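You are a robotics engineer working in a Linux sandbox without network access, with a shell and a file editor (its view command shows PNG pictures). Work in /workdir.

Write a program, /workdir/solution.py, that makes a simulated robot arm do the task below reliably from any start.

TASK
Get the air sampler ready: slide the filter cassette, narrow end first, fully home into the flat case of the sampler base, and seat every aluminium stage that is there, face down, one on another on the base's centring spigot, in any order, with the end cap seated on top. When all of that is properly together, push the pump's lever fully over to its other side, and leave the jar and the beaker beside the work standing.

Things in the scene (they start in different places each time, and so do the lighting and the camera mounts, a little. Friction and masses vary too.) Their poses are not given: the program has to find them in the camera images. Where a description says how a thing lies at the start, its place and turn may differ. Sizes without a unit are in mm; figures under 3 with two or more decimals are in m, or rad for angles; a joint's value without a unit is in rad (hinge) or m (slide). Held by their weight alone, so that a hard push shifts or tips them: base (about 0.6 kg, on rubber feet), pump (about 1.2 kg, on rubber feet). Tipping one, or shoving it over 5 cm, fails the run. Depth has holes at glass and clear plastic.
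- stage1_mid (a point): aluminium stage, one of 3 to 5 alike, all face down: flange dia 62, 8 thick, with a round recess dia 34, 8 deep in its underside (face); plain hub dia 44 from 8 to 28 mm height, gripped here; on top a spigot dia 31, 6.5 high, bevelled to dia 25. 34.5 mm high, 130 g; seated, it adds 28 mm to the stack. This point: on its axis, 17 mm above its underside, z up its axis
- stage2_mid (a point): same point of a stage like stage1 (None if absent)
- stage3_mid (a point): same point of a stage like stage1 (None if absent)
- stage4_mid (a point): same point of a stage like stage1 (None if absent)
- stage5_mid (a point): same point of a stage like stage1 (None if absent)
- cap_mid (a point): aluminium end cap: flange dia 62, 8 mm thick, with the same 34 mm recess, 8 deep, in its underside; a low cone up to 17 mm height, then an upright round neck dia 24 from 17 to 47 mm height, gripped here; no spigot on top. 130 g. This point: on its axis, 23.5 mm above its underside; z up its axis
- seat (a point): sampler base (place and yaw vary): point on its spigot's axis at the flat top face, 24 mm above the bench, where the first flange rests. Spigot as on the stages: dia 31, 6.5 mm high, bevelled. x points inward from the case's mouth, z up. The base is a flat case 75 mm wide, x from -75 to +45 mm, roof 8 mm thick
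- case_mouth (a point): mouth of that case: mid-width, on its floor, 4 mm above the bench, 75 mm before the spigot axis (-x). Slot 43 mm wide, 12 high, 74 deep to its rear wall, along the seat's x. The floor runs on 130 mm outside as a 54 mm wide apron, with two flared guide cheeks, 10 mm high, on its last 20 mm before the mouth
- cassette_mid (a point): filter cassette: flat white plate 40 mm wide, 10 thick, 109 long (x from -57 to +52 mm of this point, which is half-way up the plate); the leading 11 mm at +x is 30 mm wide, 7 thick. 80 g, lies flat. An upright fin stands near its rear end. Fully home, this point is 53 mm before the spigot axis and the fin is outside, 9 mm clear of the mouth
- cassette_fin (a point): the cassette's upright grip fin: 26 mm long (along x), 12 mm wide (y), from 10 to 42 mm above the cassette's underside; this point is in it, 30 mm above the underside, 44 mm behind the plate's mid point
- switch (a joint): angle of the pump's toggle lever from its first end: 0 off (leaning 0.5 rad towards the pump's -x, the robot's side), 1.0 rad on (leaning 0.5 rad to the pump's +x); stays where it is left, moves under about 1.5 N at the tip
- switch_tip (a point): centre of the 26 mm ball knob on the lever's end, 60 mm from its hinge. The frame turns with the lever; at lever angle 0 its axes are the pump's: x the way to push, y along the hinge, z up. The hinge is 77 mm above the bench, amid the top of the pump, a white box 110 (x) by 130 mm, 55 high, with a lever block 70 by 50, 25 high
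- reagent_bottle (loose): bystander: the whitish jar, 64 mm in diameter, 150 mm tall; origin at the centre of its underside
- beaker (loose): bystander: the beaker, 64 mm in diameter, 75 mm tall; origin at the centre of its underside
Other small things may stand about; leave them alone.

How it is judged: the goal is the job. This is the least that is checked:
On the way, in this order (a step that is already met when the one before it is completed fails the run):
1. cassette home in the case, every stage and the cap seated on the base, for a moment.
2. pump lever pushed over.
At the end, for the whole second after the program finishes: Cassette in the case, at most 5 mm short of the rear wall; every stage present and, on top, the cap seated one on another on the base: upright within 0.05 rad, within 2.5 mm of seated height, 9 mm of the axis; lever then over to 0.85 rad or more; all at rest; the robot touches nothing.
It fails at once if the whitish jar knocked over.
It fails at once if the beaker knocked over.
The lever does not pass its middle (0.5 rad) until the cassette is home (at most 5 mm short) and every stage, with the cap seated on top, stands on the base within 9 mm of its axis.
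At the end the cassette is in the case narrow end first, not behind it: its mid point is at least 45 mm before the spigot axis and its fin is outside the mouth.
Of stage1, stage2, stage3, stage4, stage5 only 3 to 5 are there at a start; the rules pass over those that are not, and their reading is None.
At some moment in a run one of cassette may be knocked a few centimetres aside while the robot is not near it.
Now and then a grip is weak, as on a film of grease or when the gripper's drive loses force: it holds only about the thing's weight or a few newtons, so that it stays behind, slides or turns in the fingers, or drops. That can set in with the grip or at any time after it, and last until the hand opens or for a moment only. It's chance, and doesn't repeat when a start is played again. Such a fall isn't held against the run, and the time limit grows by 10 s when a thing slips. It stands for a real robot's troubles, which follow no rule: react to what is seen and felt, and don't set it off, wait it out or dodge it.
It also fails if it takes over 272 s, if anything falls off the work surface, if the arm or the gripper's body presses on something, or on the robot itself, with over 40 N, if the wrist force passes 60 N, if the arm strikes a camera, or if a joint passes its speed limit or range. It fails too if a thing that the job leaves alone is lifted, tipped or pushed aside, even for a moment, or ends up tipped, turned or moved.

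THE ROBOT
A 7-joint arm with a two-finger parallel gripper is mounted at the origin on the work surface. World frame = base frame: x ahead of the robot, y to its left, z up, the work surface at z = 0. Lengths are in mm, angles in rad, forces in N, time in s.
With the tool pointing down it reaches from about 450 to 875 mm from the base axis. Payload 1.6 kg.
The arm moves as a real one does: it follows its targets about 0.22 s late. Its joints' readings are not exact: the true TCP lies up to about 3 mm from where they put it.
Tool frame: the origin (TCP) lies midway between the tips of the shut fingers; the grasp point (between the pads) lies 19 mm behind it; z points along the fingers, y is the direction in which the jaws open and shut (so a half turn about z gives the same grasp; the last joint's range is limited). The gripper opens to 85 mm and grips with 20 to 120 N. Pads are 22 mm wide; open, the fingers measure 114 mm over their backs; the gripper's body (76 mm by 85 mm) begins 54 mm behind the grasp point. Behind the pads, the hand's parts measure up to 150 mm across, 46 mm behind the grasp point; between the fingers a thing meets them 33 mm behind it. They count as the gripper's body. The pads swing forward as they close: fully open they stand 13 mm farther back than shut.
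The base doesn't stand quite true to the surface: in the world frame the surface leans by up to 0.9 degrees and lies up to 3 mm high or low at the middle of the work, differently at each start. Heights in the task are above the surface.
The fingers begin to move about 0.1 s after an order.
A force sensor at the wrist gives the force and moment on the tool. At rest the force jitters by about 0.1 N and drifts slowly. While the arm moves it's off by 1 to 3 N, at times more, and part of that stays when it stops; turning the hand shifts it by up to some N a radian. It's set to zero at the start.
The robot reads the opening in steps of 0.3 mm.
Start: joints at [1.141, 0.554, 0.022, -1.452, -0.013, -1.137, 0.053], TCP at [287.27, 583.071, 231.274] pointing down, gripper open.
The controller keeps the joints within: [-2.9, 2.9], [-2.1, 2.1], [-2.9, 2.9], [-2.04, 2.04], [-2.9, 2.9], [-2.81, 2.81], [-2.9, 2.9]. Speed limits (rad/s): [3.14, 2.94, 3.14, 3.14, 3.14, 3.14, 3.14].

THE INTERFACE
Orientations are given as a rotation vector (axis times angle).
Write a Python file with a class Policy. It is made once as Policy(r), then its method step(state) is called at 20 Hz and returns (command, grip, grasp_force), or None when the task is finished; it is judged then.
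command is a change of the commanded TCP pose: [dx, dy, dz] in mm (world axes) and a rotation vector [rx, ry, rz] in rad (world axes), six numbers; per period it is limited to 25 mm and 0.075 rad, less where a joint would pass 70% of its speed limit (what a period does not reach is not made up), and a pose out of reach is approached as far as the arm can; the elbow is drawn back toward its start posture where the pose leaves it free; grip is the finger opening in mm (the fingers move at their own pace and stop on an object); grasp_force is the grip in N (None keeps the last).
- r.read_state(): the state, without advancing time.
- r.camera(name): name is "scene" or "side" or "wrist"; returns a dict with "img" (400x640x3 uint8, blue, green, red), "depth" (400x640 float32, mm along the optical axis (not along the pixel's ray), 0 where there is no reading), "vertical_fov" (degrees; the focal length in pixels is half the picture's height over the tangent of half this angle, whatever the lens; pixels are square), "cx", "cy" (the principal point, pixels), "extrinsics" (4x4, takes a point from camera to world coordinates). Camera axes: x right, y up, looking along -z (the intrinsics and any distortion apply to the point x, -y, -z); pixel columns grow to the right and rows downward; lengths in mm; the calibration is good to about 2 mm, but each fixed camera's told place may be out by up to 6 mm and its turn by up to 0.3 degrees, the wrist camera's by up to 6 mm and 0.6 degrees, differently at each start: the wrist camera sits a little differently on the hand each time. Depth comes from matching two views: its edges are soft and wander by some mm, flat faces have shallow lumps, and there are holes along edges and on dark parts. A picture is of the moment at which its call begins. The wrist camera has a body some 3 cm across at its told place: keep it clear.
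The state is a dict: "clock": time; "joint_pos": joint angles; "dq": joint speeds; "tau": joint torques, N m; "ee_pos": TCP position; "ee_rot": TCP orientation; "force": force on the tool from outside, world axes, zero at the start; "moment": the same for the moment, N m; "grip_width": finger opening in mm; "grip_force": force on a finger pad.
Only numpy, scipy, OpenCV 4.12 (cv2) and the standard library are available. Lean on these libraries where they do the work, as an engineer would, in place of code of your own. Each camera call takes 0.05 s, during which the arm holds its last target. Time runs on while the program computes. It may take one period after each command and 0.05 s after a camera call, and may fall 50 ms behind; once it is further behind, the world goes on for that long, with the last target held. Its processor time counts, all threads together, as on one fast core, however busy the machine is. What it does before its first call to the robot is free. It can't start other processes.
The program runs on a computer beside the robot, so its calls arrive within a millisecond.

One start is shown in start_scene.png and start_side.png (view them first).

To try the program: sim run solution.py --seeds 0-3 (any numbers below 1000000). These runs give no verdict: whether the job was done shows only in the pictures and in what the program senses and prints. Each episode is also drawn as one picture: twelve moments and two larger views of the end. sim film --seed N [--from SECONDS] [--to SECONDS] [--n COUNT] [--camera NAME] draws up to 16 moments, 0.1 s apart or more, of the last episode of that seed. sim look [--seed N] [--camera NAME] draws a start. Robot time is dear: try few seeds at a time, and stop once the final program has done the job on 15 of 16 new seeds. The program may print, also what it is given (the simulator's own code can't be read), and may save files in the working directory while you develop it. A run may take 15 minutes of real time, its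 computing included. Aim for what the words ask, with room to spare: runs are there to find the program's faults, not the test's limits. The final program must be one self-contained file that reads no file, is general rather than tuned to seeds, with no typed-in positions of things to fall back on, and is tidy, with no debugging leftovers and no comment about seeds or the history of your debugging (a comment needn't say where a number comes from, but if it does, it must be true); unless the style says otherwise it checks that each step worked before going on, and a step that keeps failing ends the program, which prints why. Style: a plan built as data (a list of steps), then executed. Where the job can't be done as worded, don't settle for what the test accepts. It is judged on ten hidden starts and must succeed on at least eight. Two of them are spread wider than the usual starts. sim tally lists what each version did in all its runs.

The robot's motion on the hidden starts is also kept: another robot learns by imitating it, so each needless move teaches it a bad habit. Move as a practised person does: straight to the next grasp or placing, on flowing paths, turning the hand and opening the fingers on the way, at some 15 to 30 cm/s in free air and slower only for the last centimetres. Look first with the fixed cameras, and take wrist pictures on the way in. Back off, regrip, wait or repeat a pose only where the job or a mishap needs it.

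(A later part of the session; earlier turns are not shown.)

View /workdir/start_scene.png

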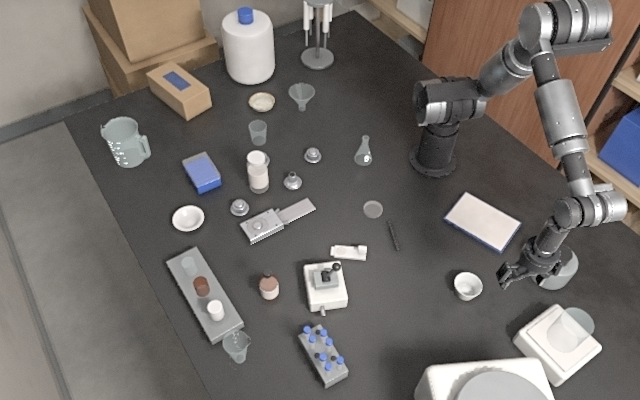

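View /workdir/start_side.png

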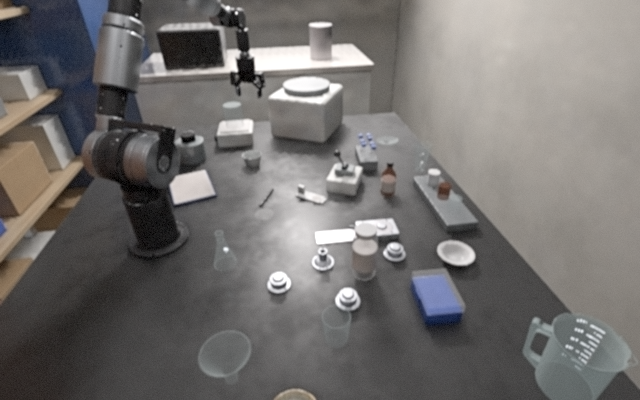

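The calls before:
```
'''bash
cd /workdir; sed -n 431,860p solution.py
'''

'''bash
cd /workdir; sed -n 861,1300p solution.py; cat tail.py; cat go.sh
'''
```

```text
def hand_columns(opening):
    """The hand as upright cylinders: x, y and height of the lower end over the TCP, radius."""
    finger = [(opening / 2 + 5, 0, 13), (27 + 0.35 * opening, 45, 18), (45 + opening / 7, 70, 18)]
    return np.array([(0, side * y, z, radius) for y, z, radius in finger for side in (-1, 1)]
                    + [(0, 0, 50, 24), (0, 10, 70, 39), (0, -10, 70, 39), (71, -10, 122, 24)])


def part_columns(part):
    """A part as upright cylinders in the bench frame: x, y and height of the top, radius."""
    columns = {CASSETTE: [(0, 0, 42, 15), (5, 0, 10, 27), (42, 0, 10, 27), (76, 0, 10, 25)],
               BASE: [(-45, 0, 24, 44), (15, 0, 24, 44), (0, 0, 30.5, 16)],
               PUMP: [(-29, 0, 143, 18), (29, 0, 143, 18)], JAR: [(0, 0, 155, 34)],
               STAGE: [(0, 0, 8, 31), (0, 0, 34.5, 22)], CAP: [(0, 0, 15, 31), (0, 0, 47, 12)]}[part.shape]
    columns = np.array(columns, float)
    return np.c_[apply(part.pose, columns[:, :3]), columns[:, 3]]


def wrist_reach(q):
    """Distance from shoulder to wrist. Below some 490 mm the elbow has to swing out, below 385 mm nothing helps."""
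    return np.linalg.norm(q[..., :3] + 308.5 * hand_rotation(q)[..., 2] - (0, 0, 281), axis=-1)


def last_joint(q):
    """About what the last joint reads with the hand at q."""
    return np.arctan2(q[..., 1], q[..., 0]) - q[..., 3] - np.clip((470 - wrist_reach(q)) / 80, 0, 1)


# ---------------------------------------------------------------- moving

PERIOD, RAMP = 0.05, 0.35
SPEED, CLIMB, TURN = 240.0, 160.0, 1.25


def duration(distance, speed):
    cruise = abs(distance) / speed
    return max(cruise + RAMP if cruise > RAMP else 2 * np.sqrt(cruise * RAMP), 0.1)


class Stroke(namedtuple("Stroke", "start span delta")):
    """A smooth change of q. Strokes that overlap in time add up to a flowing path."""

    @property
    def end(self):
        return self.start + self.span

    def at(self, t):
        ramp = min(RAMP, self.span / 2)

        def covered(x):
            return np.where(x < ramp, (x - ramp / np.pi * np.sin(np.pi * x / ramp)) / 2, x - ramp / 2) * (x > 0)

        t = np.clip(np.asarray(t, float) - self.start, 0, self.span)
        return ((covered(t) - covered(t - self.span + ramp)) / (self.span - ramp))[..., None] * self.delta


class Arm:
    """Turns strokes into commands, and makes up for what the arm falls short of them."""
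    DELAY, LAG = 0.135, 0.103     # its response: a dead time and a first-order lag

    def __init__(self, state, levelling):
        self.levelling = levelling
        self.q, self.forces, self.pad_forces = np.zeros(6), deque(maxlen=7), deque(maxlen=2)
        self.read(state)
        self.anchor, self.sent, self.strokes = self.q.copy(), self.q.copy(), []
        self.recent, self.last_step = deque(maxlen=20), np.zeros(6)
        self.bias = np.zeros(6)
        self.astray = 0.0     # how far the arm is from where the commands so far should have it
        self.tare = None      # the force just before touching, while the hand is in contact
        self.yielding = np.zeros((3, 3))
        self.time, self.behind, self.last_clock = 0.0, 0.0, None
        self.opening, self.grip_force = 85.0, 40.0
        self.next_opening = None     # an opening to take, and the height above which to take it

    def read(self, state):
        self.clock, self.width = state["clock"], state["grip_width"]
        self.pad_forces.append(state["grip_force"])
        self.tool = self.levelling @ pose(state["ee_pos"], rotvec=state["ee_rot"])
        self.q = hand_q(self.tool, self.q[3])
        self.force = self.levelling[:3, :3] @ state["force"]
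        self.forces.append(self.force)

    def path(self, t, extra=()):
        return self.anchor + sum((s.at(t) for s in [*self.strokes, *extra]), np.zeros(np.shape(t) + (6,)))

    @property
    def goal(self):
        return self.path(np.inf)

    @property
    def time_left(self):
        return max([s.end - self.time for s in self.strokes] + [0.0])

    def move(self, goal, span, delay=0.0):
        self.strokes.append(Stroke(self.time + delay, span, goal - self.goal))

    def stop(self, here=False):
        """Drops the running strokes; `here` also takes back what the arm still lags behind them."""
        self.anchor, self.strokes = self.q.copy() if here else self.path(self.time), []

    def touch(self, yielding):
        """From now on contact is expected; the hand gives way to forces along the directions `yielding`."""
        self.tare, self.yielding = np.median(self.forces, axis=0), np.transpose(yielding) @ yielding

    def free(self):
        self.tare = None

    def command(self):
        elapsed = PERIOD if self.last_clock is None else self.clock - self.last_clock
        self.last_clock = self.clock
        self.recent.append((self.clock - PERIOD, self.last_step))
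        advance = min(elapsed + self.behind, 1.15 * PERIOD)
        self.behind = min(elapsed + self.behind - advance, 1.5 * PERIOD)
        self.time += advance
        self.anchor = self.anchor + sum(s.delta for s in self.strokes if s.end <= self.time)
        self.strokes = [s for s in self.strokes if s.end > self.time]
        if self.next_opening and self.q[2] > self.next_opening[1]:
            self.opening, self.next_opening = self.next_opening[0], None
        push = np.zeros(3) if self.tare is None else self.force - self.tare
        if np.linalg.norm(push) < 2.5:
            on_the_way = sum(step * np.exp(-max(self.clock - t - self.DELAY, 0) / self.LAG) for t, step in self.recent)
            error = self.q - (self.sent - on_the_way) - self.bias
            self.astray = np.linalg.norm(error[:3])
            slow = np.linalg.norm(on_the_way[:3]) < 20
            self.bias += (0.22 if slow else np.interp(self.astray, (2, 5), (0.06, 0.3))) * error
        else:
            push = self.yielding @ push
            self.bias[:3] -= 0.015 * (push - np.clip(push, -1.5, 1.5))
        step = self.path(self.time) - self.bias - self.sent
        step /= max(1, np.linalg.norm(step[:3]) / 22, np.linalg.norm(step[3:]) / 0.072)
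        before, after = (inv(self.levelling) @ hand_pose(q) for q in (self.sent, self.sent + step))
        self.sent = self.sent + step
        self.last_step = step
        return np.r_[after[:3, 3] - before[:3, 3], rotvec_of(after @ inv(before))], self.opening, self.grip_force


# ---------------------------------------------------------------- the job

Step = namedtuple("Step", "name action part")
TRIES = 5


class Policy:
    """Actions are generators that yield once per control period."""

    def __init__(self, robot):
        self.robot = robot
        self.arm = None
        self.held, self.in_hand = None, None     # the part being carried, and its pose in the tool frame
        self.stack = []
        self.leave_z = 0.0     # the height the hand has to reach before it may move sideways
        self.run = self.execute()

    def step(self, state):
        if self.arm:
            self.arm.read(state)
        try:
            next(self.run)
        except StopIteration:
            return None
        return self.arm.command()

    def plan(self):
        stages = sorted((p for p in self.loose if p.shape is STAGE), key=lambda p: apart(p.pose, self.base.pose))
        return [Step("slide the cassette home", self.load_cassette, self.cassette),
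                *(Step(f"seat stage {k + 1} of {len(stages)}", self.seat, p) for k, p in enumerate(stages)),
                Step("seat the cap", self.seat, next(p for p in self.loose if p.shape is CAP)),
                Step("push the lever over", self.push_lever, self.pump)]

    def execute(self):
        try:
            self.survey()
        except Mishap as trouble:
            print(f"Stopping: {trouble}.")
            return
        for step in self.plan():
            for attempt in range(TRIES):
                try:
                    if attempt:
                        yield from self.recover(step.part)
                    yield from step.action(step.part)
                    print(f"{self.arm.clock:.1f} s: {step.name}: done")
                    break
                except Mishap as trouble:
                    print(f"{self.arm.clock:.1f} s: {step.name}: {trouble}")
            else:
                print(f"Stopping: could not {step.name} in {TRIES} tries.")
                self.arm.stop()
                return
        yield from self.settle()

    # ---- looking

    def fixed_views(self, levelling):
        shots = [self.robot.camera(name) for name in ("scene", "side")]
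        return [View({**s, "depth": cv2.medianBlur(s["depth"], 3)}, levelling @ s["extrinsics"], 2.0) for s in shots]

    def survey(self):
        """Calibrates the wrist camera, finds the bench and the work, and maps the rest."""
        state, shot = self.robot.read_state(), self.robot.camera("wrist")
        tool = pose(state["ee_pos"], rotvec=state["ee_rot"])
        self.told_mount = inv(tool) @ shot["extrinsics"]
        self.mount = true_mount(shot, self.told_mount, state["grip_width"])
        self.wrist_shot = shot
        views = self.fixed_views(np.eye(4))
        lean = np.mean([rotvec_of(view.bench()) for view in views], axis=0)
        spot = View(shot, tool @ self.mount, 0.6).bench()[:3, 3]
        levelling = pose((*spot[:2], 0)) @ inv(pose(spot, rotvec=lean))
        self.arm = Arm(state, levelling)
        for view in views:
            view.camera = levelling @ view.camera
            view.level()

        things = recognise(views, (BASE, PUMP, JAR, CASSETTE, STAGE, CAP))
        for shape, least in ((BASE, 1), (PUMP, 1), (CASSETTE, 1), (CAP, 1), (STAGE, 3)):
            if sum(part.shape is shape for part, _ in things) < least:
                raise Mishap(f"a {shape.name} is not to be seen")
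        shift = np.median([(b - a)[:2, 3] for _, (a, b) in things if a is not None and b is not None], axis=0) / 2
        for view, sign in zip(views, (1, -1)):
            view.camera, view.heights = pose((*(sign * shift), 0)) @ view.camera, None
        for part, (a, b) in things:
            part.pose[:2, 3] += shift * (int(b is None) - int(a is None))
            part.pose[2, 3] = 0

        parts = [part for part, _ in things]
        self.base, self.pump, self.cassette = (next(p for p in parts if p.shape is s) for s in (BASE, PUMP, CASSETTE))
        knob = np.concatenate([view.around(self.pump.pose, (-60, -30, 110), (60, 30, 155), 500)[0] for view in views])
        if np.sign(apply(inv(self.pump.pose), knob)[:, 0]).sum() > 0:
            self.pump.pose = self.pump.pose @ pose(yaw=np.pi)
        self.loose = [p for p in parts if p.shape in (STAGE, CAP)]
        self.jars = [p for p in parts if p.shape is JAR]
        self.clutter = Clutter(views, [p for p in parts if p is not self.pump])
        self.base_as_surveyed, self.base_evidence = self.base.pose, 0.0

    def look(self):
        """A wrist picture, with the fingers left out; also the tool pose at that moment."""
        shot = self.robot.camera("wrist")
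        tool = self.arm.levelling @ shot["extrinsics"] @ inv(self.told_mount)
        inner = self.arm.width / 2 - 1
        return View(shot, tool @ self.mount, 0.6).without(
            tool, ((-13, inner, -60), (13, inner + 18, 2)), ((-13, -inner - 18, -60), (13, -inner, 2)),
            ((-30, -80, -200), (30, 80, -36))), tool

    def in_sight(self, point, within):
        """Whether the wrist camera has a near view of the point, past the fingers."""
        u, v = View(self.wrist_shot, self.arm.tool @ self.mount, 0.6).project(point)
        return 70 < u < 570 and 50 < v < 245 and np.linalg.norm(point - self.arm.tool[:3, 3]) < within

    def best_view_of_base(self):
        """The time on the present path at which the held cassette and the fingers hide least of the base."""
        arm = self.arm
        outline = apply(self.base.pose, [(x, side * (37 if x > MOUTH else 27), 4)
                                         for x in range(-205, 46, 10) for side in (-1, 1)])
        times = arm.time + np.arange(0, arm.time_left + PERIOD, PERIOD)
        scores = []
        for q, weight in zip(arm.path(times), np.linspace(1, 1.3, len(times))):
            u, v = View(self.wrist_shot, hand_pose(q) @ self.mount, 0.6).project(np.r_[outline, [q[:3]]]).T
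            scores.append(weight * np.sum((abs(u - u[-1]) > 70) & (0 < u) & (u < 640) & (0 < v) & (v < 250)))
        return times[np.argmax(scores)] + arm.DELAY + arm.LAG

    def fit_part(self, view, shape, T, slack, aloft=False):
        """Fits a stage, the cap or the cassette, which may be partly in the case."""
        aloft = aloft or T[2, 3] > self.base.pose[2, 3] + 12
        if shape is CASSETTE and self.on_apron(T):
            view = view.without(self.base.pose, ((-77, -45, -9), (50, 45, 40)),
                                ((-99, 22, -9), (-75, 45, 20)), ((-99, -45, -9), (-75, -22, 20)))
            return view.fit(shape, T, slack, free_tilt=not self.in_slot(T), aloft=True)
        return view.fit(shape, T if aloft else view.laid_flat(T), slack, free_tilt=aloft, aloft=aloft)

    def nearest_free(self, part, poses):
        """Of the poses where something like the part was seen, the nearest that is not another part."""
        others = [p for p in self.loose + self.stack + [self.base] if p is not part]
        poses = [T for T in poses if all(apart(T, p.pose) > 45 for p in others)]
        return min(poses, key=lambda T: apart(T, part.pose), default=None)

    def locate(self, part, view, slack):
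        """Updates the pose of a part that is about to be gripped. False if the picture does not show it."""
        fit = self.fit_part(view, part.shape, part.pose, slack)
        if fit.quality < GOOD_FIT or fit.area < (300 if self.in_slot(part.pose) else 1200):
            fits = [self.fit_part(view, part.shape, f.pose, 8, aloft=f.quality < 0.9) for f in view.find(part.shape, 0.3)]
            T = self.nearest_free(part, [f.pose for f in fits if f.quality > GOOD_FIT + 0.05 and f.area > 1200])
        else:
            T = fit.pose
        if T is not None:
            part.pose = T
        return T is not None

    def locate_base(self, view, cassette):
        """Refines the base's pose by what the picture shows of it. Fuller and later pictures count more."""
        showing = MOUTH - self.along(cassette) if self.in_slot(cassette) else CASSETTE.high[0]
        view = view.behind(cassette, CASSETTE.low, (showing, 20, 10)).behind(cassette, (-13, -6, 10), (13, 6, 42))
        fit = view.fit(BASE, view.laid_flat(self.base.pose), 6 if self.base_evidence else 14, count=10000)
        if fit.quality > 0.7 and fit.area > 800:
            self.base_evidence = self.base_evidence / 3 + fit.area ** 2
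            self.base.pose = blend(self.base.pose, fit.pose, fit.area ** 2 / self.base_evidence)

    def check_grip(self, view, tool, play=15):
        """Measures how the held part sits in the fingers; it may have slid by up to `play`."""
        shape = self.held.shape
        for slack in (4, 20):
            fit = self.fit_part(view, shape, tool @ self.in_hand, slack, aloft=True)
            if fit.quality > GOOD_FIT and fit.area > 400:
                self.in_hand = inv(tool) @ fit.pose
                moved = inv(self.as_gripped) @ self.in_hand
                if tilt_of(moved) < 0.12 and np.linalg.norm(moved[:3, 3]) < play:
                    return
        raise Mishap(f"the {shape.name} has slipped in the fingers")

    def along(self, cassette):
        """The fin's x in the base's frame."""
        return (inv(self.base.pose) @ cassette)[0, 3]

    def on_apron(self, cassette):
        T = inv(self.base.pose) @ cassette
        return -200 < T[0, 3] < FIN_HOME + 8 and abs(T[1, 3]) < 20 and T[2, 3] < 12 and abs(yaw_of(T)) < 0.4

    def in_slot(self, cassette):
        """Whether the cassette's nose is past the mouth."""
        return self.on_apron(cassette) and self.along(cassette) > MOUTH - 95

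    def is_seated(self, T):
        off = inv(self.seat_pose()) @ T
        return tilt_of(off) < 0.04 and abs(off[2, 3]) < 2 and np.hypot(*off[:2, 3]) < 5

    def seat_pose(self):
        """Where the underside of the next part belongs."""
        if not self.stack:
            return self.base.pose @ pose((0, 0, SEAT_HEIGHT))
        top = apply(inv(self.base.pose), self.stack[-1].pose[:3, 3])
        top[:2] -= np.clip(top[:2] / 2, -0.6, 0.6)     # the play on the spigot is used to keep to the base's axis
        return self.base.pose @ pose(top + STAGE_PITCH * UP)

    # ---- choosing grasps and paths

    def clearance(self, q, opening, load=None, ignoring=()):
        """Least horizontal gap between the hand, with its load, and everything else, for each row of q."""
        hand = hand_columns(opening)
        columns = hand if load is None else np.r_[hand, load]
        ends = q[:, None, :3] + columns[:, :3] @ hand_rotation(q).transpose(0, 2, 1)
        ends[:, :len(hand), 2] -= hand[:, 3] * abs(np.sin(q[:, 4:5]))
        work = [self.base, self.pump, self.cassette] + self.jars + self.loose + self.stack
        things = np.concatenate([part_columns(p) for p in work if p is not self.held and p not in ignoring])
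        gaps = np.linalg.norm(ends[:, :, None, :2] - things[:, :2], axis=-1) - things[:, 3]
        gaps = np.where(ends[:, :, None, 2] < things[:, 2] + 8, gaps, 999).min(-1)
        return (np.minimum(gaps, self.clutter.gap(ends) - 3) - columns[:, 3]).min(1)

    def load_columns(self):
        if not self.held:
            return None
        columns = part_columns(Part(self.held.shape, np.eye(4))) * (1, 1, 0, 1)
        return np.c_[apply(FINGERS_DOWN @ self.in_hand, columns[:, :3]), columns[:, 3]]

    def grasp_q(self, shape, T, yaw, pitch):
        """The hand pose that grips a part lying at T."""
        if shape.is_round:
            T = with_yaw(T, yaw)
        tcp = (-12 * np.sin(pitch), 0, GRIPS[shape].height + 6 * abs(np.sin(pitch)))
        return hand_q(T @ pose(tcp, rotvec=(0, pitch, 0)) @ FINGERS_DOWN, yaw)

    def awkwardness(self, q, opening, ignoring):
        """What speaks against each hand pose: little room, a cramped arm, the last joint near its end."""
        return (np.maximum(22 - self.clearance(q, opening, ignoring=ignoring), 0) ** 2 / 100
                + np.maximum(480 - wrist_reach(q), 0) ** 4 / 60 ** 4
                + np.maximum(abs(last_joint(q) - 0.15) - 2.3, 0) ** 2 * 3)

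    def choose_round_grasp(self, part):
        """Hand yaw at the part, yaw at the stack, and pitch: with room to spare and little turning."""
        now, grip = self.arm.goal[3], GRIPS[part.shape]
        yaws = now + np.arange(-20, 21) * 0.15
        options = []
        for pitch in (0, 0.15, 0.3):
            costs = []
            for T in (part.pose, self.seat_pose()):
                q = np.array([(*T[:2, 3], T[2, 3] + grip.height, yaw, pitch, 0) for yaw in yaws])
                costs.append(self.awkwardness(q, grip.opening, [part, self.base] + self.stack))
            total = (costs[0] + 0.5 * abs(yaws - now))[:, None] + costs[1] + 0.5 * abs(yaws[:, None] - yaws) + 25 * pitch
            i, j = np.unravel_index(np.argmin(total), total.shape)
            options.append((total[i, j], yaws[i], yaws[j], pitch))
        return min(options)[1:]

    def choose_fin_grasp(self, T):
        """Hand yaw and pitch for the cassette lying at T, such that the arm also reaches the apron."""
        entry = T if self.in_slot(T) else self.base.pose @ pose((FIN_ENTRY, 0, FLOOR_HEIGHT))
        pitches = np.arange(-0.2, 0.41, 0.05)
        there = np.array([self.grasp_q(CASSETTE, entry, yaw_of(entry), pitch) for pitch in pitches])
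        ignoring, opening = [self.cassette, self.base], GRIPS[CASSETTE].opening
        options = []
        for yaw in yaw_of(T) + 2 * np.pi * np.arange(-1, 2):
            here = np.array([self.grasp_q(CASSETTE, T, yaw, pitch) for pitch in pitches])
            costs = self.awkwardness(here, opening, ignoring) + self.awkwardness(there, opening, ignoring) + 4 * abs(pitches)
            options += zip(costs, itertools.repeat(yaw), pitches)
        return min(options)[1:]

    def routes(self, goal, leave_z):
        """Ways to the goal as (cost, strokes), the stroke across first: lift, cross with some bow, descend."""
        arm = self.arm
        start, now = arm.goal, arm.time
        across = (goal - start) * (1 - RISE)
        length = np.linalg.norm(across[:2])
        outward = np.r_[(start + goal)[:2] / np.linalg.norm((start + goal)[:2]), 0, 0, 0, 0]
        side = np.r_[-across[1], across[0], 0, 0, 0, 0] / max(length, 1)
        bows = [0 * side] + [d * size for d in (side, -side, outward) for size in (35, 70, 110)]
        for extra in (0, 15, 30, 50, 75, 100, 130, 165, 200):
            apex = max(start[2], goal[2], leave_z) + extra
            lift = Stroke(now, duration(apex - start[2], CLIMB), (apex - start[2]) * RISE)
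            fall = duration(apex - goal[2], CLIMB)
            times = now + np.arange(0, max(lift.span, arm.time_left) + PERIOD, PERIOD / 2)
            z = arm.path(times, [lift])[:, 2]
            for bow, wait, late in itertools.product(bows, (0, 0.45, 0.85), (0, 0.4, 0.8)):
                begin = times[np.argmax(z >= leave_z + wait * (apex - leave_z) - 4)]
                size = np.linalg.norm(bow)
                span = max(duration(np.hypot(length, 2.3 * size), SPEED), duration(np.linalg.norm(across[3:]), TURN))
                descend = max(begin + span - (1 - late) * fall, lift.end - RAMP, now)
                strokes = [Stroke(begin, span, across), lift, Stroke(descend, fall, (goal[2] - apex) * RISE),
                           Stroke(begin, span / 2, bow), Stroke(begin + span / 2, span / 2, -bow)]
                yield max(begin + span, descend + fall) - now + extra / 300 + size / 250, strokes

    def travel(self, goal, opening=None):
        """Sets off on the quickest clear way to the goal; the fingers take the opening once they are free."""
        arm, load = self.arm, self.load_columns()
        leave_z, self.leave_z = self.leave_z, 0.0
        if opening is None:
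            opening = arm.width
        else:
            arm.next_opening = opening, leave_z - 5
        ends = np.array([arm.goal, goal])
        ends[0, 2] = max(ends[0, 2], leave_z)
        room, reach = self.clearance(ends, opening, load), min(440, wrist_reach(ends).min() - 5)
        best = (np.inf, None)
        for cost, strokes in sorted(self.routes(goal, leave_z), key=lambda r: r[0]):
            if cost >= best[0]:
```

```text
                break
            q = arm.path(strokes[0].start + strokes[0].span * np.linspace(0.08, 0.94, 28), strokes)
            wanted = np.minimum(18, (room + 0.25 * np.linalg.norm(q[:, None, :2] - ends[:, :2], axis=-1)).min(1)) - 2
            cost += np.maximum(wanted - self.clearance(q, opening, load), 0).max() / 3
            cost += max(reach - wrist_reach(q).min(), 0) / 25
            if self.held:     # nothing is carried over tall things if there is a way round
                gaps = [self.clutter.gap(q[:, :3] * (1, 1, 0) + 80 * UP)]
                gaps += [np.linalg.norm(q[:, :2] - jar.pose[:2, 3], axis=1) - 32 for jar in self.jars]
                cost += np.clip(45 - np.min(gaps), 0, 30) / 30
            best = min(best, (cost, strokes), key=lambda b: b[0])
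        arm.strokes += best[1]

    # ---- small actions

    def tick(self):
        """One period, watching the grip and the wrist force."""
        yield
        arm = self.arm
        if self.held and arm.width < self.held_width - 2.5:
            raise Mishap(f"the {self.held.shape.name} has slipped out of the grip")
        if self.held and self.held_width and self.lifted_by() < 10 and max(arm.pad_forces) < 0.3 * arm.grip_force:
            raise Mishap(f"the grip on the {self.held.shape.name} has gone slack")
        jolt = arm.force - np.median(arm.forces, axis=0)
        if arm.tare is None and max(np.hypot(*jolt[:2]), jolt[2]) > 14:
            arm.stop(here=True)
            raise Mishap("the hand has run into something")

    def lifted_by(self):
        return np.linalg.norm((self.arm.q - self.picked_at)[:3])

    def until_left(self, seconds):
        while self.arm.time_left > seconds:
            yield from self.tick()

    def until_in_sight(self, point, within):
        """Goes on until the camera has the point in view, and says whether there is then time to make use of it."""
        while self.arm.time_left > 0.3 and not self.in_sight(point, within):
            yield from self.tick()
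        return self.arm.time_left > 0.3

    def on_course(self):
        """Lets the arm make up for ground that it has lost near the edge of its reach."""
        for _ in range(40):
            if self.arm.astray < 2.5:
                return
            yield from self.tick()
        raise Mishap("the arm does not reach that far")

    def settle(self):
        """Waits until the arm has caught up with its strokes."""
        yield from self.until_left(0)
        for _ in range(20):
            if np.linalg.norm((self.arm.q - self.arm.goal)[:3]) > 2:
                yield from self.tick()

    def feel_along(self, direction, limit, within=0.5):
        """Follows the strokes to their end. Stops early, and says so, if pushed back harder than `limit`."""
        arm = self.arm
        tare, patience = np.median(arm.forces, axis=0) if arm.tare is None else arm.tare, 12
        while patience and (arm.time_left or (arm.goal - arm.q)[:3] @ direction > within):
            yield from self.tick()
            if (tare - arm.force) @ direction > limit:
                arm.stop(here=True)
                return True
            patience -= not arm.time_left
        return False

    def approach(self, part, choose):
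        """Brings the open hand over the part, aiming by wrist pictures on the way. Returns the grasp.

        `choose` gives the hand's yaw and pitch; it is asked again if the part turns out to have moved.
        """
        arm = self.arm
        hover = (part.shape.high[2] - GRIPS[part.shape].height + 15) * RISE

        def off_by():
            goal = self.grasp_q(part.shape, part.pose, yaw, pitch)
            change = goal + hover - arm.goal
            return goal, np.linalg.norm(change[:2]) + 50 * abs(change[3])

        for _ in range(4):
            yaw, pitch = choose()
            self.travel(self.grasp_q(part.shape, part.pose, yaw, pitch) + hover, GRIPS[part.shape].opening)
            seen = False
            if (yield from self.until_in_sight(apply(part.pose, (part.shape.low + part.shape.high) / 2), 220)):
                seen = self.locate(part, self.look()[0], 14)
                goal, error = off_by()
                if error > 25:
                    continue
                arm.move(goal + hover, max(arm.time_left - 0.1, 0.3))
            yield from self.until_left(0.2 if seen else 0.1)
            if not self.locate(part, self.look()[0], 5 if seen else 14):
                yield from self.settle()
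                if not self.locate(part, self.look()[0], 14):
                    raise Mishap(f"the {part.shape.name} is not where it was")
            goal, error = off_by()
            if error < 25:
                arm.move(goal + hover, max(duration(error, 100), 0.25))
                if error > 9:
                    yield from self.until_left(0.15)
                yield from self.on_course()
                return goal
        raise Mishap(f"the {part.shape.name} does not stay in one place")

    def pick(self, part, choose):
        arm, grip = self.arm, GRIPS[part.shape]
        goal = yield from self.approach(part, choose)
        arm.move(goal, duration(arm.goal[2] - goal[2], 100))
        self.leave_z = goal[2] + part.shape.high[2]
        if (yield from self.feel_along(-UP, 8, within=4)):
            raise Mishap(f"the fingers have landed on something at the {part.shape.name}")
        arm.opening, arm.next_opening, arm.grip_force = 0, None, grip.force
        for _ in range(24):
            width = arm.width
            yield
            if width < grip.opening - 4 and abs(arm.width - width) < 0.7:
                break
        if abs(arm.width - grip.width) > 3:
            raise Mishap(f"the fingers have not closed properly on the {part.shape.name}")
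        arm.forces.clear()     # closing presses the part on to the bench: that is no collision
        if part.shape.is_round:
            part.pose = with_yaw(part.pose, goal[3])
        self.held, self.held_width, self.picked_at, self.leave_z = part, arm.width, goal, goal[2] + 13
        self.in_hand = self.as_gripped = inv(arm.tool) @ part.pose

    def carry(self, goal):
        """Sets off with the part just gripped, and checks that it comes along."""
        self.travel(goal)
        while self.lifted_by() < 9 and self.arm.time_left > 0.3:
            yield from self.tick()
        self.check_grip(*self.look(), play=6)

    def carrying_q(self, T, yaw):
        """The hand pose that brings the held part to T."""
        return hand_q(T @ inv(self.in_hand), yaw)

    def release(self):
        """Opens the hand and starts to lift it off the part. Returns a picture of the part as it was left."""
        arm, part = self.arm, self.held
        grip = GRIPS[part.shape]
        part.pose, self.held = arm.tool @ self.in_hand, None
        arm.opening = grip.opening
        for _ in range(20):
            yield
            if arm.width > grip.width + 5:
                break
        arm.free()
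        self.leave_z = part.pose[2, 3] + part.shape.high[2] + 10
        rise = self.leave_z + 9 - arm.goal[2]
        arm.move(arm.goal + rise * RISE, duration(rise, CLIMB))
        yield
        yield
        return self.look()[0]

    # ---- the steps

    def load_cassette(self, part):
        arm, hover = self.arm, 30

        def at(x, lift=0.8):
            return self.carrying_q(self.base.pose @ pose((x, 0, FLOOR_HEIGHT + lift)), yaw_of(self.base.pose))

        def measure():
            view, tool = self.look()
            self.check_grip(view, tool)
            self.locate_base(view, tool @ self.in_hand)

        yield from self.pick(part, lambda: self.choose_fin_grasp(part.pose))
        if not self.in_slot(part.pose):
            yield from self.carry(at(FIN_ENTRY, hover))
            moment = self.best_view_of_base()
            while arm.time < moment:
                yield from self.tick()
            measure()
            if arm.time_left > 0.5:
                arm.move(at(FIN_ENTRY, hover), arm.time_left)
                yield from self.until_left(0.15)
                measure()
            if not self.base_evidence:
                arm.move(at(FIN_ENTRY, hover + 40) + np.r_[45 * self.base.pose[:3, 1], 0, 0, 0], 0.6)
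                yield from self.settle()
                measure()
                if not self.base_evidence:
                    raise Mishap("the apron is not to be seen")
                arm.move(at(FIN_ENTRY, hover), 0.6)
                yield from self.until_left(0.15)
            arm.move(at(FIN_ENTRY, hover), 0.3)
            yield from self.on_course()
            arm.move(at(FIN_ENTRY), 0.7)
            if (yield from self.feel_along(-UP, 8, within=3)) and arm.q[2] > at(FIN_ENTRY, 4)[2]:
                raise Mishap("the cassette has landed on something")
        inward = self.base.pose[:3, 0]
        arm.touch(self.base.pose[:3, 1:3].T)
        way = (at(FIN_HOME) - arm.goal)[:3] @ inward
        arm.move(at(FIN_HOME), duration(way, 65))
        while arm.time_left > 0.6 and (arm.tare - arm.force) @ inward < 6:
            yield from self.tick()
        if arm.time_left < 0.6:
            measure()
            arm.move(at(FIN_HOME + 0.6), 0.6)
        yield from self.feel_along(inward, 6)
        view = yield from self.release()
        self.locate_base(view, part.pose)
        fit = self.fit_part(view, CASSETTE, part.pose, 6)
        part.pose = fit.pose
        if fit.quality < 0.7 or not self.is_home(part.pose):
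            raise Mishap("the cassette is not home")
        self.adopt_wrist_layout()

    def is_home(self, cassette):
        return self.in_slot(cassette) and self.along(cassette) > FIN_HOME - 2.5

    def adopt_wrist_layout(self):
        """Shifts what only the fixed cameras have seen by their error at the base."""
        self.clutter.offset = (self.base.pose - self.base_as_surveyed)[:3, 3] * (1, 1, 0)
        for part in self.loose + self.jars + [self.pump]:
            part.pose = pose(self.clutter.offset) @ part.pose

    def seat(self, part):
        if not self.is_seated(part.pose):
            yield from self.put_on_stack(part)
        self.loose.remove(part)
        self.stack.append(part)

    def put_on_stack(self, part):
        arm, hover = self.arm, 20 * RISE
        grasp = []

        def choose():
            grasp[:] = self.choose_round_grasp(part)
            return grasp[0], grasp[2]

        def seated():
            return self.carrying_q(with_yaw(self.seat_pose(), grasp[1]), grasp[1])

        yield from self.pick(part, choose)
        yield from self.carry(seated() + hover)
        arm.move(seated() + hover, max(arm.time_left, 0.3))
        yield from self.until_left(0.3)
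        self.check_grip(*self.look())
        arm.move(seated() + hover, 0.3)
        yield from self.until_left(0.15)
        yield from self.on_course()
        arm.move(seated() + 4 * RISE, 0.55)
        arm.move(seated(), 0.6, delay=0.35)
        yield from self.until_left(0.2)
        arm.touch(np.eye(3)[:2])
        yield from self.feel_along(-UP, 5)
        view = yield from self.release()
        fit = self.fit_part(view, part.shape, part.pose, 5)
        part.pose = fit.pose
        if fit.quality < GOOD_FIT or not self.is_seated(part.pose):
            raise Mishap(f"the {part.shape.name} is not seated")

    def push_lever(self, pump):
        arm, hover = self.arm, 35 * RISE

        def behind_knob(lean, gap):
            tip = (knob_centre(lean)[0] - KNOB_RADIUS - 11 - gap, 0, 121)
            return hand_q(pump.pose @ pose(tip) @ FINGERS_DOWN, yaw_of(pump.pose))

        def measure(slack):
            view = self.look()[0]
            fit = view.fit(PUMP, view.laid_flat(pump.pose), slack)
            if fit.quality < 0.6 or fit.area < 3000:
                return None
            pump.pose = fit.pose
            return view.lever_angle(pump.pose)

        self.travel(behind_knob(-LEVER_LEAN, 14) + hover, 0)
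        if (yield from self.until_in_sight(apply(pump.pose, (0, 0, 55)), 220)):
            measure(14)
            arm.move(behind_knob(-LEVER_LEAN, 14) + hover, arm.time_left)
        yield from self.until_left(0.2)
        if measure(10) is None:
            yield from self.settle()
            if measure(14) is None:
                raise Mishap("the knob is not to be seen")
        arm.move(behind_knob(-LEVER_LEAN, 10), 0.6)
        yield from self.until_left(0.25)
        arm.move(behind_knob(LEVER_LEAN, -0.5), 1.3)
        yield from self.until_left(0.6)
        arm.touch(np.zeros((1, 3)))
        yield from self.feel_along(pump.pose[:3, 0], 5)
        arm.free()
        arm.move(behind_knob(LEVER_LEAN, 12), 0.4)
        arm.move(arm.goal + hover, 0.55, delay=0.1)
        yield from self.until_left(0)
        angle = measure(5)
        if angle is None or angle < 0.92:
            raise Mishap("the lever is not fully over")

    # ---- after a mishap

    def set_down(self):
        """Lowers a part that is still in the fingers on to the bench: here if there is room, else where it lay."""
        arm = self.arm
        self.held_width = 0     # whatever width the fingers have now will do
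        below = np.r_[arm.goal[:2], self.picked_at[2], arm.goal[3:]]
        over_base = BASE.contains(apply(inv(self.base.pose), (*below[:2], 5)), 45)
        if over_base or self.clearance(below[None], arm.width, self.load_columns())[0] < 10:
            below = self.picked_at
            if np.linalg.norm((below - arm.goal)[:2]) > 5:
                self.leave_z = arm.goal[2] + 20
                self.travel(below + 35 * RISE)
        arm.move(below + min(arm.goal[2] - below[2], 35) * RISE, duration(arm.goal[2] - below[2] - 35, CLIMB))
        yield from self.until_left(0.2)
        arm.move(below + RISE, duration(arm.goal[2] - below[2], 35))
        arm.touch(np.zeros((1, 3)))
        yield from self.feel_along(-UP, 5)

    def let_go(self):
        """Frees the hand of a part that it holds badly or has lost, and notes where that should now lie."""
        arm, part = self.arm, self.held
        carried = arm.tool @ self.in_hand
        if part is self.cassette and self.on_apron(carried):
            part.pose = carried
        elif self.lifted_by() > 35 or abs(arm.width - self.held_width) < 1 and arm.pad_forces[-1] > 0.5 * arm.grip_force:
            for _ in range(5):
                yield
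            if arm.width > 6:
                yield from self.set_down()
                carried = arm.tool @ self.in_hand
            if self.lifted_by() > 35:
                part.pose = pose((*carried[:2, 3], self.base.pose[2, 3]), yaw_of(carried))
        self.held = None
        arm.free()

    def recover(self, part):
        """Frees the hand, draws it back, and finds the part again."""
        arm = self.arm
        arm.stop()
        arm.free()
        if part is self.pump:
            self.leave_z = 160
            return
        if self.held:
            yield from self.let_go()
        arm.opening, arm.next_opening = max(GRIPS[part.shape].opening, arm.opening), None
        for _ in range(12):
            if arm.width < arm.opening - 8:
                yield
        for height in (part.pose[2, 3] + part.shape.high[2] + 15, 130):
            rise = max(height - arm.goal[2], 0)
            arm.move(arm.goal + rise * RISE, duration(rise, CLIMB))
            yield from self.until_left(0)
            for _ in range(3):
                yield
            view = self.look()[0]
            if part.shape.is_round and apart(part.pose, self.base.pose) < 70 and self.inspect_stack(part, view):
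                return
            if self.locate(part, view, 14):
                return
        views = self.fixed_views(arm.levelling)
        for view in views:
            view.level()
        seen = [p.pose for p, _ in recognise(views, (CASSETTE, STAGE, CAP)) if p.shape is part.shape]
        T = self.nearest_free(part, seen)
        if T is None:
            raise Mishap(f"the {part.shape.name} is not to be found lying the right way up")
        part.pose = pose(self.clutter.offset) @ T

    def inspect_stack(self, part, view):
        """Whether the part lies on top of the stack; if it does not, the top is measured anew."""
        fit = self.fit_part(view, part.shape, self.seat_pose() @ pose((0, 0, 3)), 14)
        if fit.quality > GOOD_FIT and fit.area > 1000 and fit.pose[2, 3] > self.seat_pose()[2, 3] - 5:
            part.pose = fit.pose
            return True
        if not self.stack:
            self.locate_base(view, self.cassette.pose)
        elif (fit := self.fit_part(view, STAGE, self.stack[-1].pose, 10)).quality > GOOD_FIT:
            self.stack[-1].pose = fit.pose
        return False

# ---- dev logging
import pickle, time as _time
_P=Policy
_fit=View.fit
_G={'t':0,'f':None,'buf':[]}
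def _log(k,v):
    _G['buf'].append((k,v))
    if _G['f']:
        for x in _G['buf']: pickle.dump(x,_G['f'])
        _G['f'].flush(); _G['buf']=[]
def _f(self,shape,T,slack,**k):
    r=_fit(self,shape,T,slack,**k)
    if self.noise<1 and k.get('count')!=700:
        _log('ev','%.2f fit %s sl%d %s q%.2f a%d at %s yaw %.3f tilt %s d %s'%(_G['t'],shape.name,slack,'A' if k.get('aloft') else '',r.quality,r.area,r.pose[:3,3].round(1),yaw_of(r.pose),r.pose[:2,2].round(3),(r.pose-T)[:3,3].round(1)))
    return r
View.fit=_f
_la=View.lever_angle
def _l(self,p):
    a=_G['lev']=_la(self,p);_log('ev','%.2f lever %s'%(_G['t'],a));return a
View.lever_angle=_l
class _R:
    def __init__(s,r): s.r=r
    def read_state(s): return s.r.read_state()
    def camera(s,n):
        c=s.r.camera(n)
        if n=='scene' and not _G['f']:
            key='%d'%(c['extrinsics'][0,3]*1000);print('KEY',key);_G['f']=open('/workdir/data/r%s.pkl'%key,'wb')
        _G['n']=_G.get('n',0)+1
        if _G['n']<90: _log('shots',(_G['t'],n,dict(c,img=cv2.imencode('.jpg',c['img'])[1],depth=(np.clip(c['depth'],0,3000)*20).astype('u2'))))
        return c
class Policy(_P):
    def __init__(s,r): _P.__init__(s,_R(r))
    def step(s,st):
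        _G['t']=st['clock'];t=_time.process_time();first=s.arm is None
        try: c=_P.step(s,st)
        except Exception:
            import traceback; traceback.print_exc(file=__import__('sys').stdout); c=None
        a=s.arm
        if c is None and a and s.stack:
            print('stack',[apply(inv(s.base.pose),p.pose[:3,3]).round(1).tolist() for p in s.stack[-1:]],'lever',_G.get('lev'),'cassette',apply(inv(s.base.pose),s.cassette.pose[:3,3]).round(1))
            s.robot.camera('scene');s.robot.camera('side')
        if a:
            if first: _log('cal',(a.levelling,s.mount,s.told_mount))
            _log('steps',dict(st,q=a.q,des=a.path(a.time),sent=a.sent,bias=a.bias.copy(),op=a.opening,cpu=_time.process_time()-t,held=bool(s.held),ic=a.tare is not None))
        return c
cd /workdir; cat solution.py tail.py > dev.py; sim run dev.py --seeds $1 > last.log; grep -v KEY last.log | grep -v "${2:-zzzz}"
python3 - <<'F'
import re,os
t=open('/workdir/last.log').read()
for b in re.split(r'(?m)^(?=seed \d+: )',t):
    m=re.match(r'seed (\d+):.*?KEY (\d+)',b,re.S)
    if m: os.rename(f'/workdir/data/r{m[2]}.pkl',f'/workdir/data/run{m[1]}.pkl')
F
```

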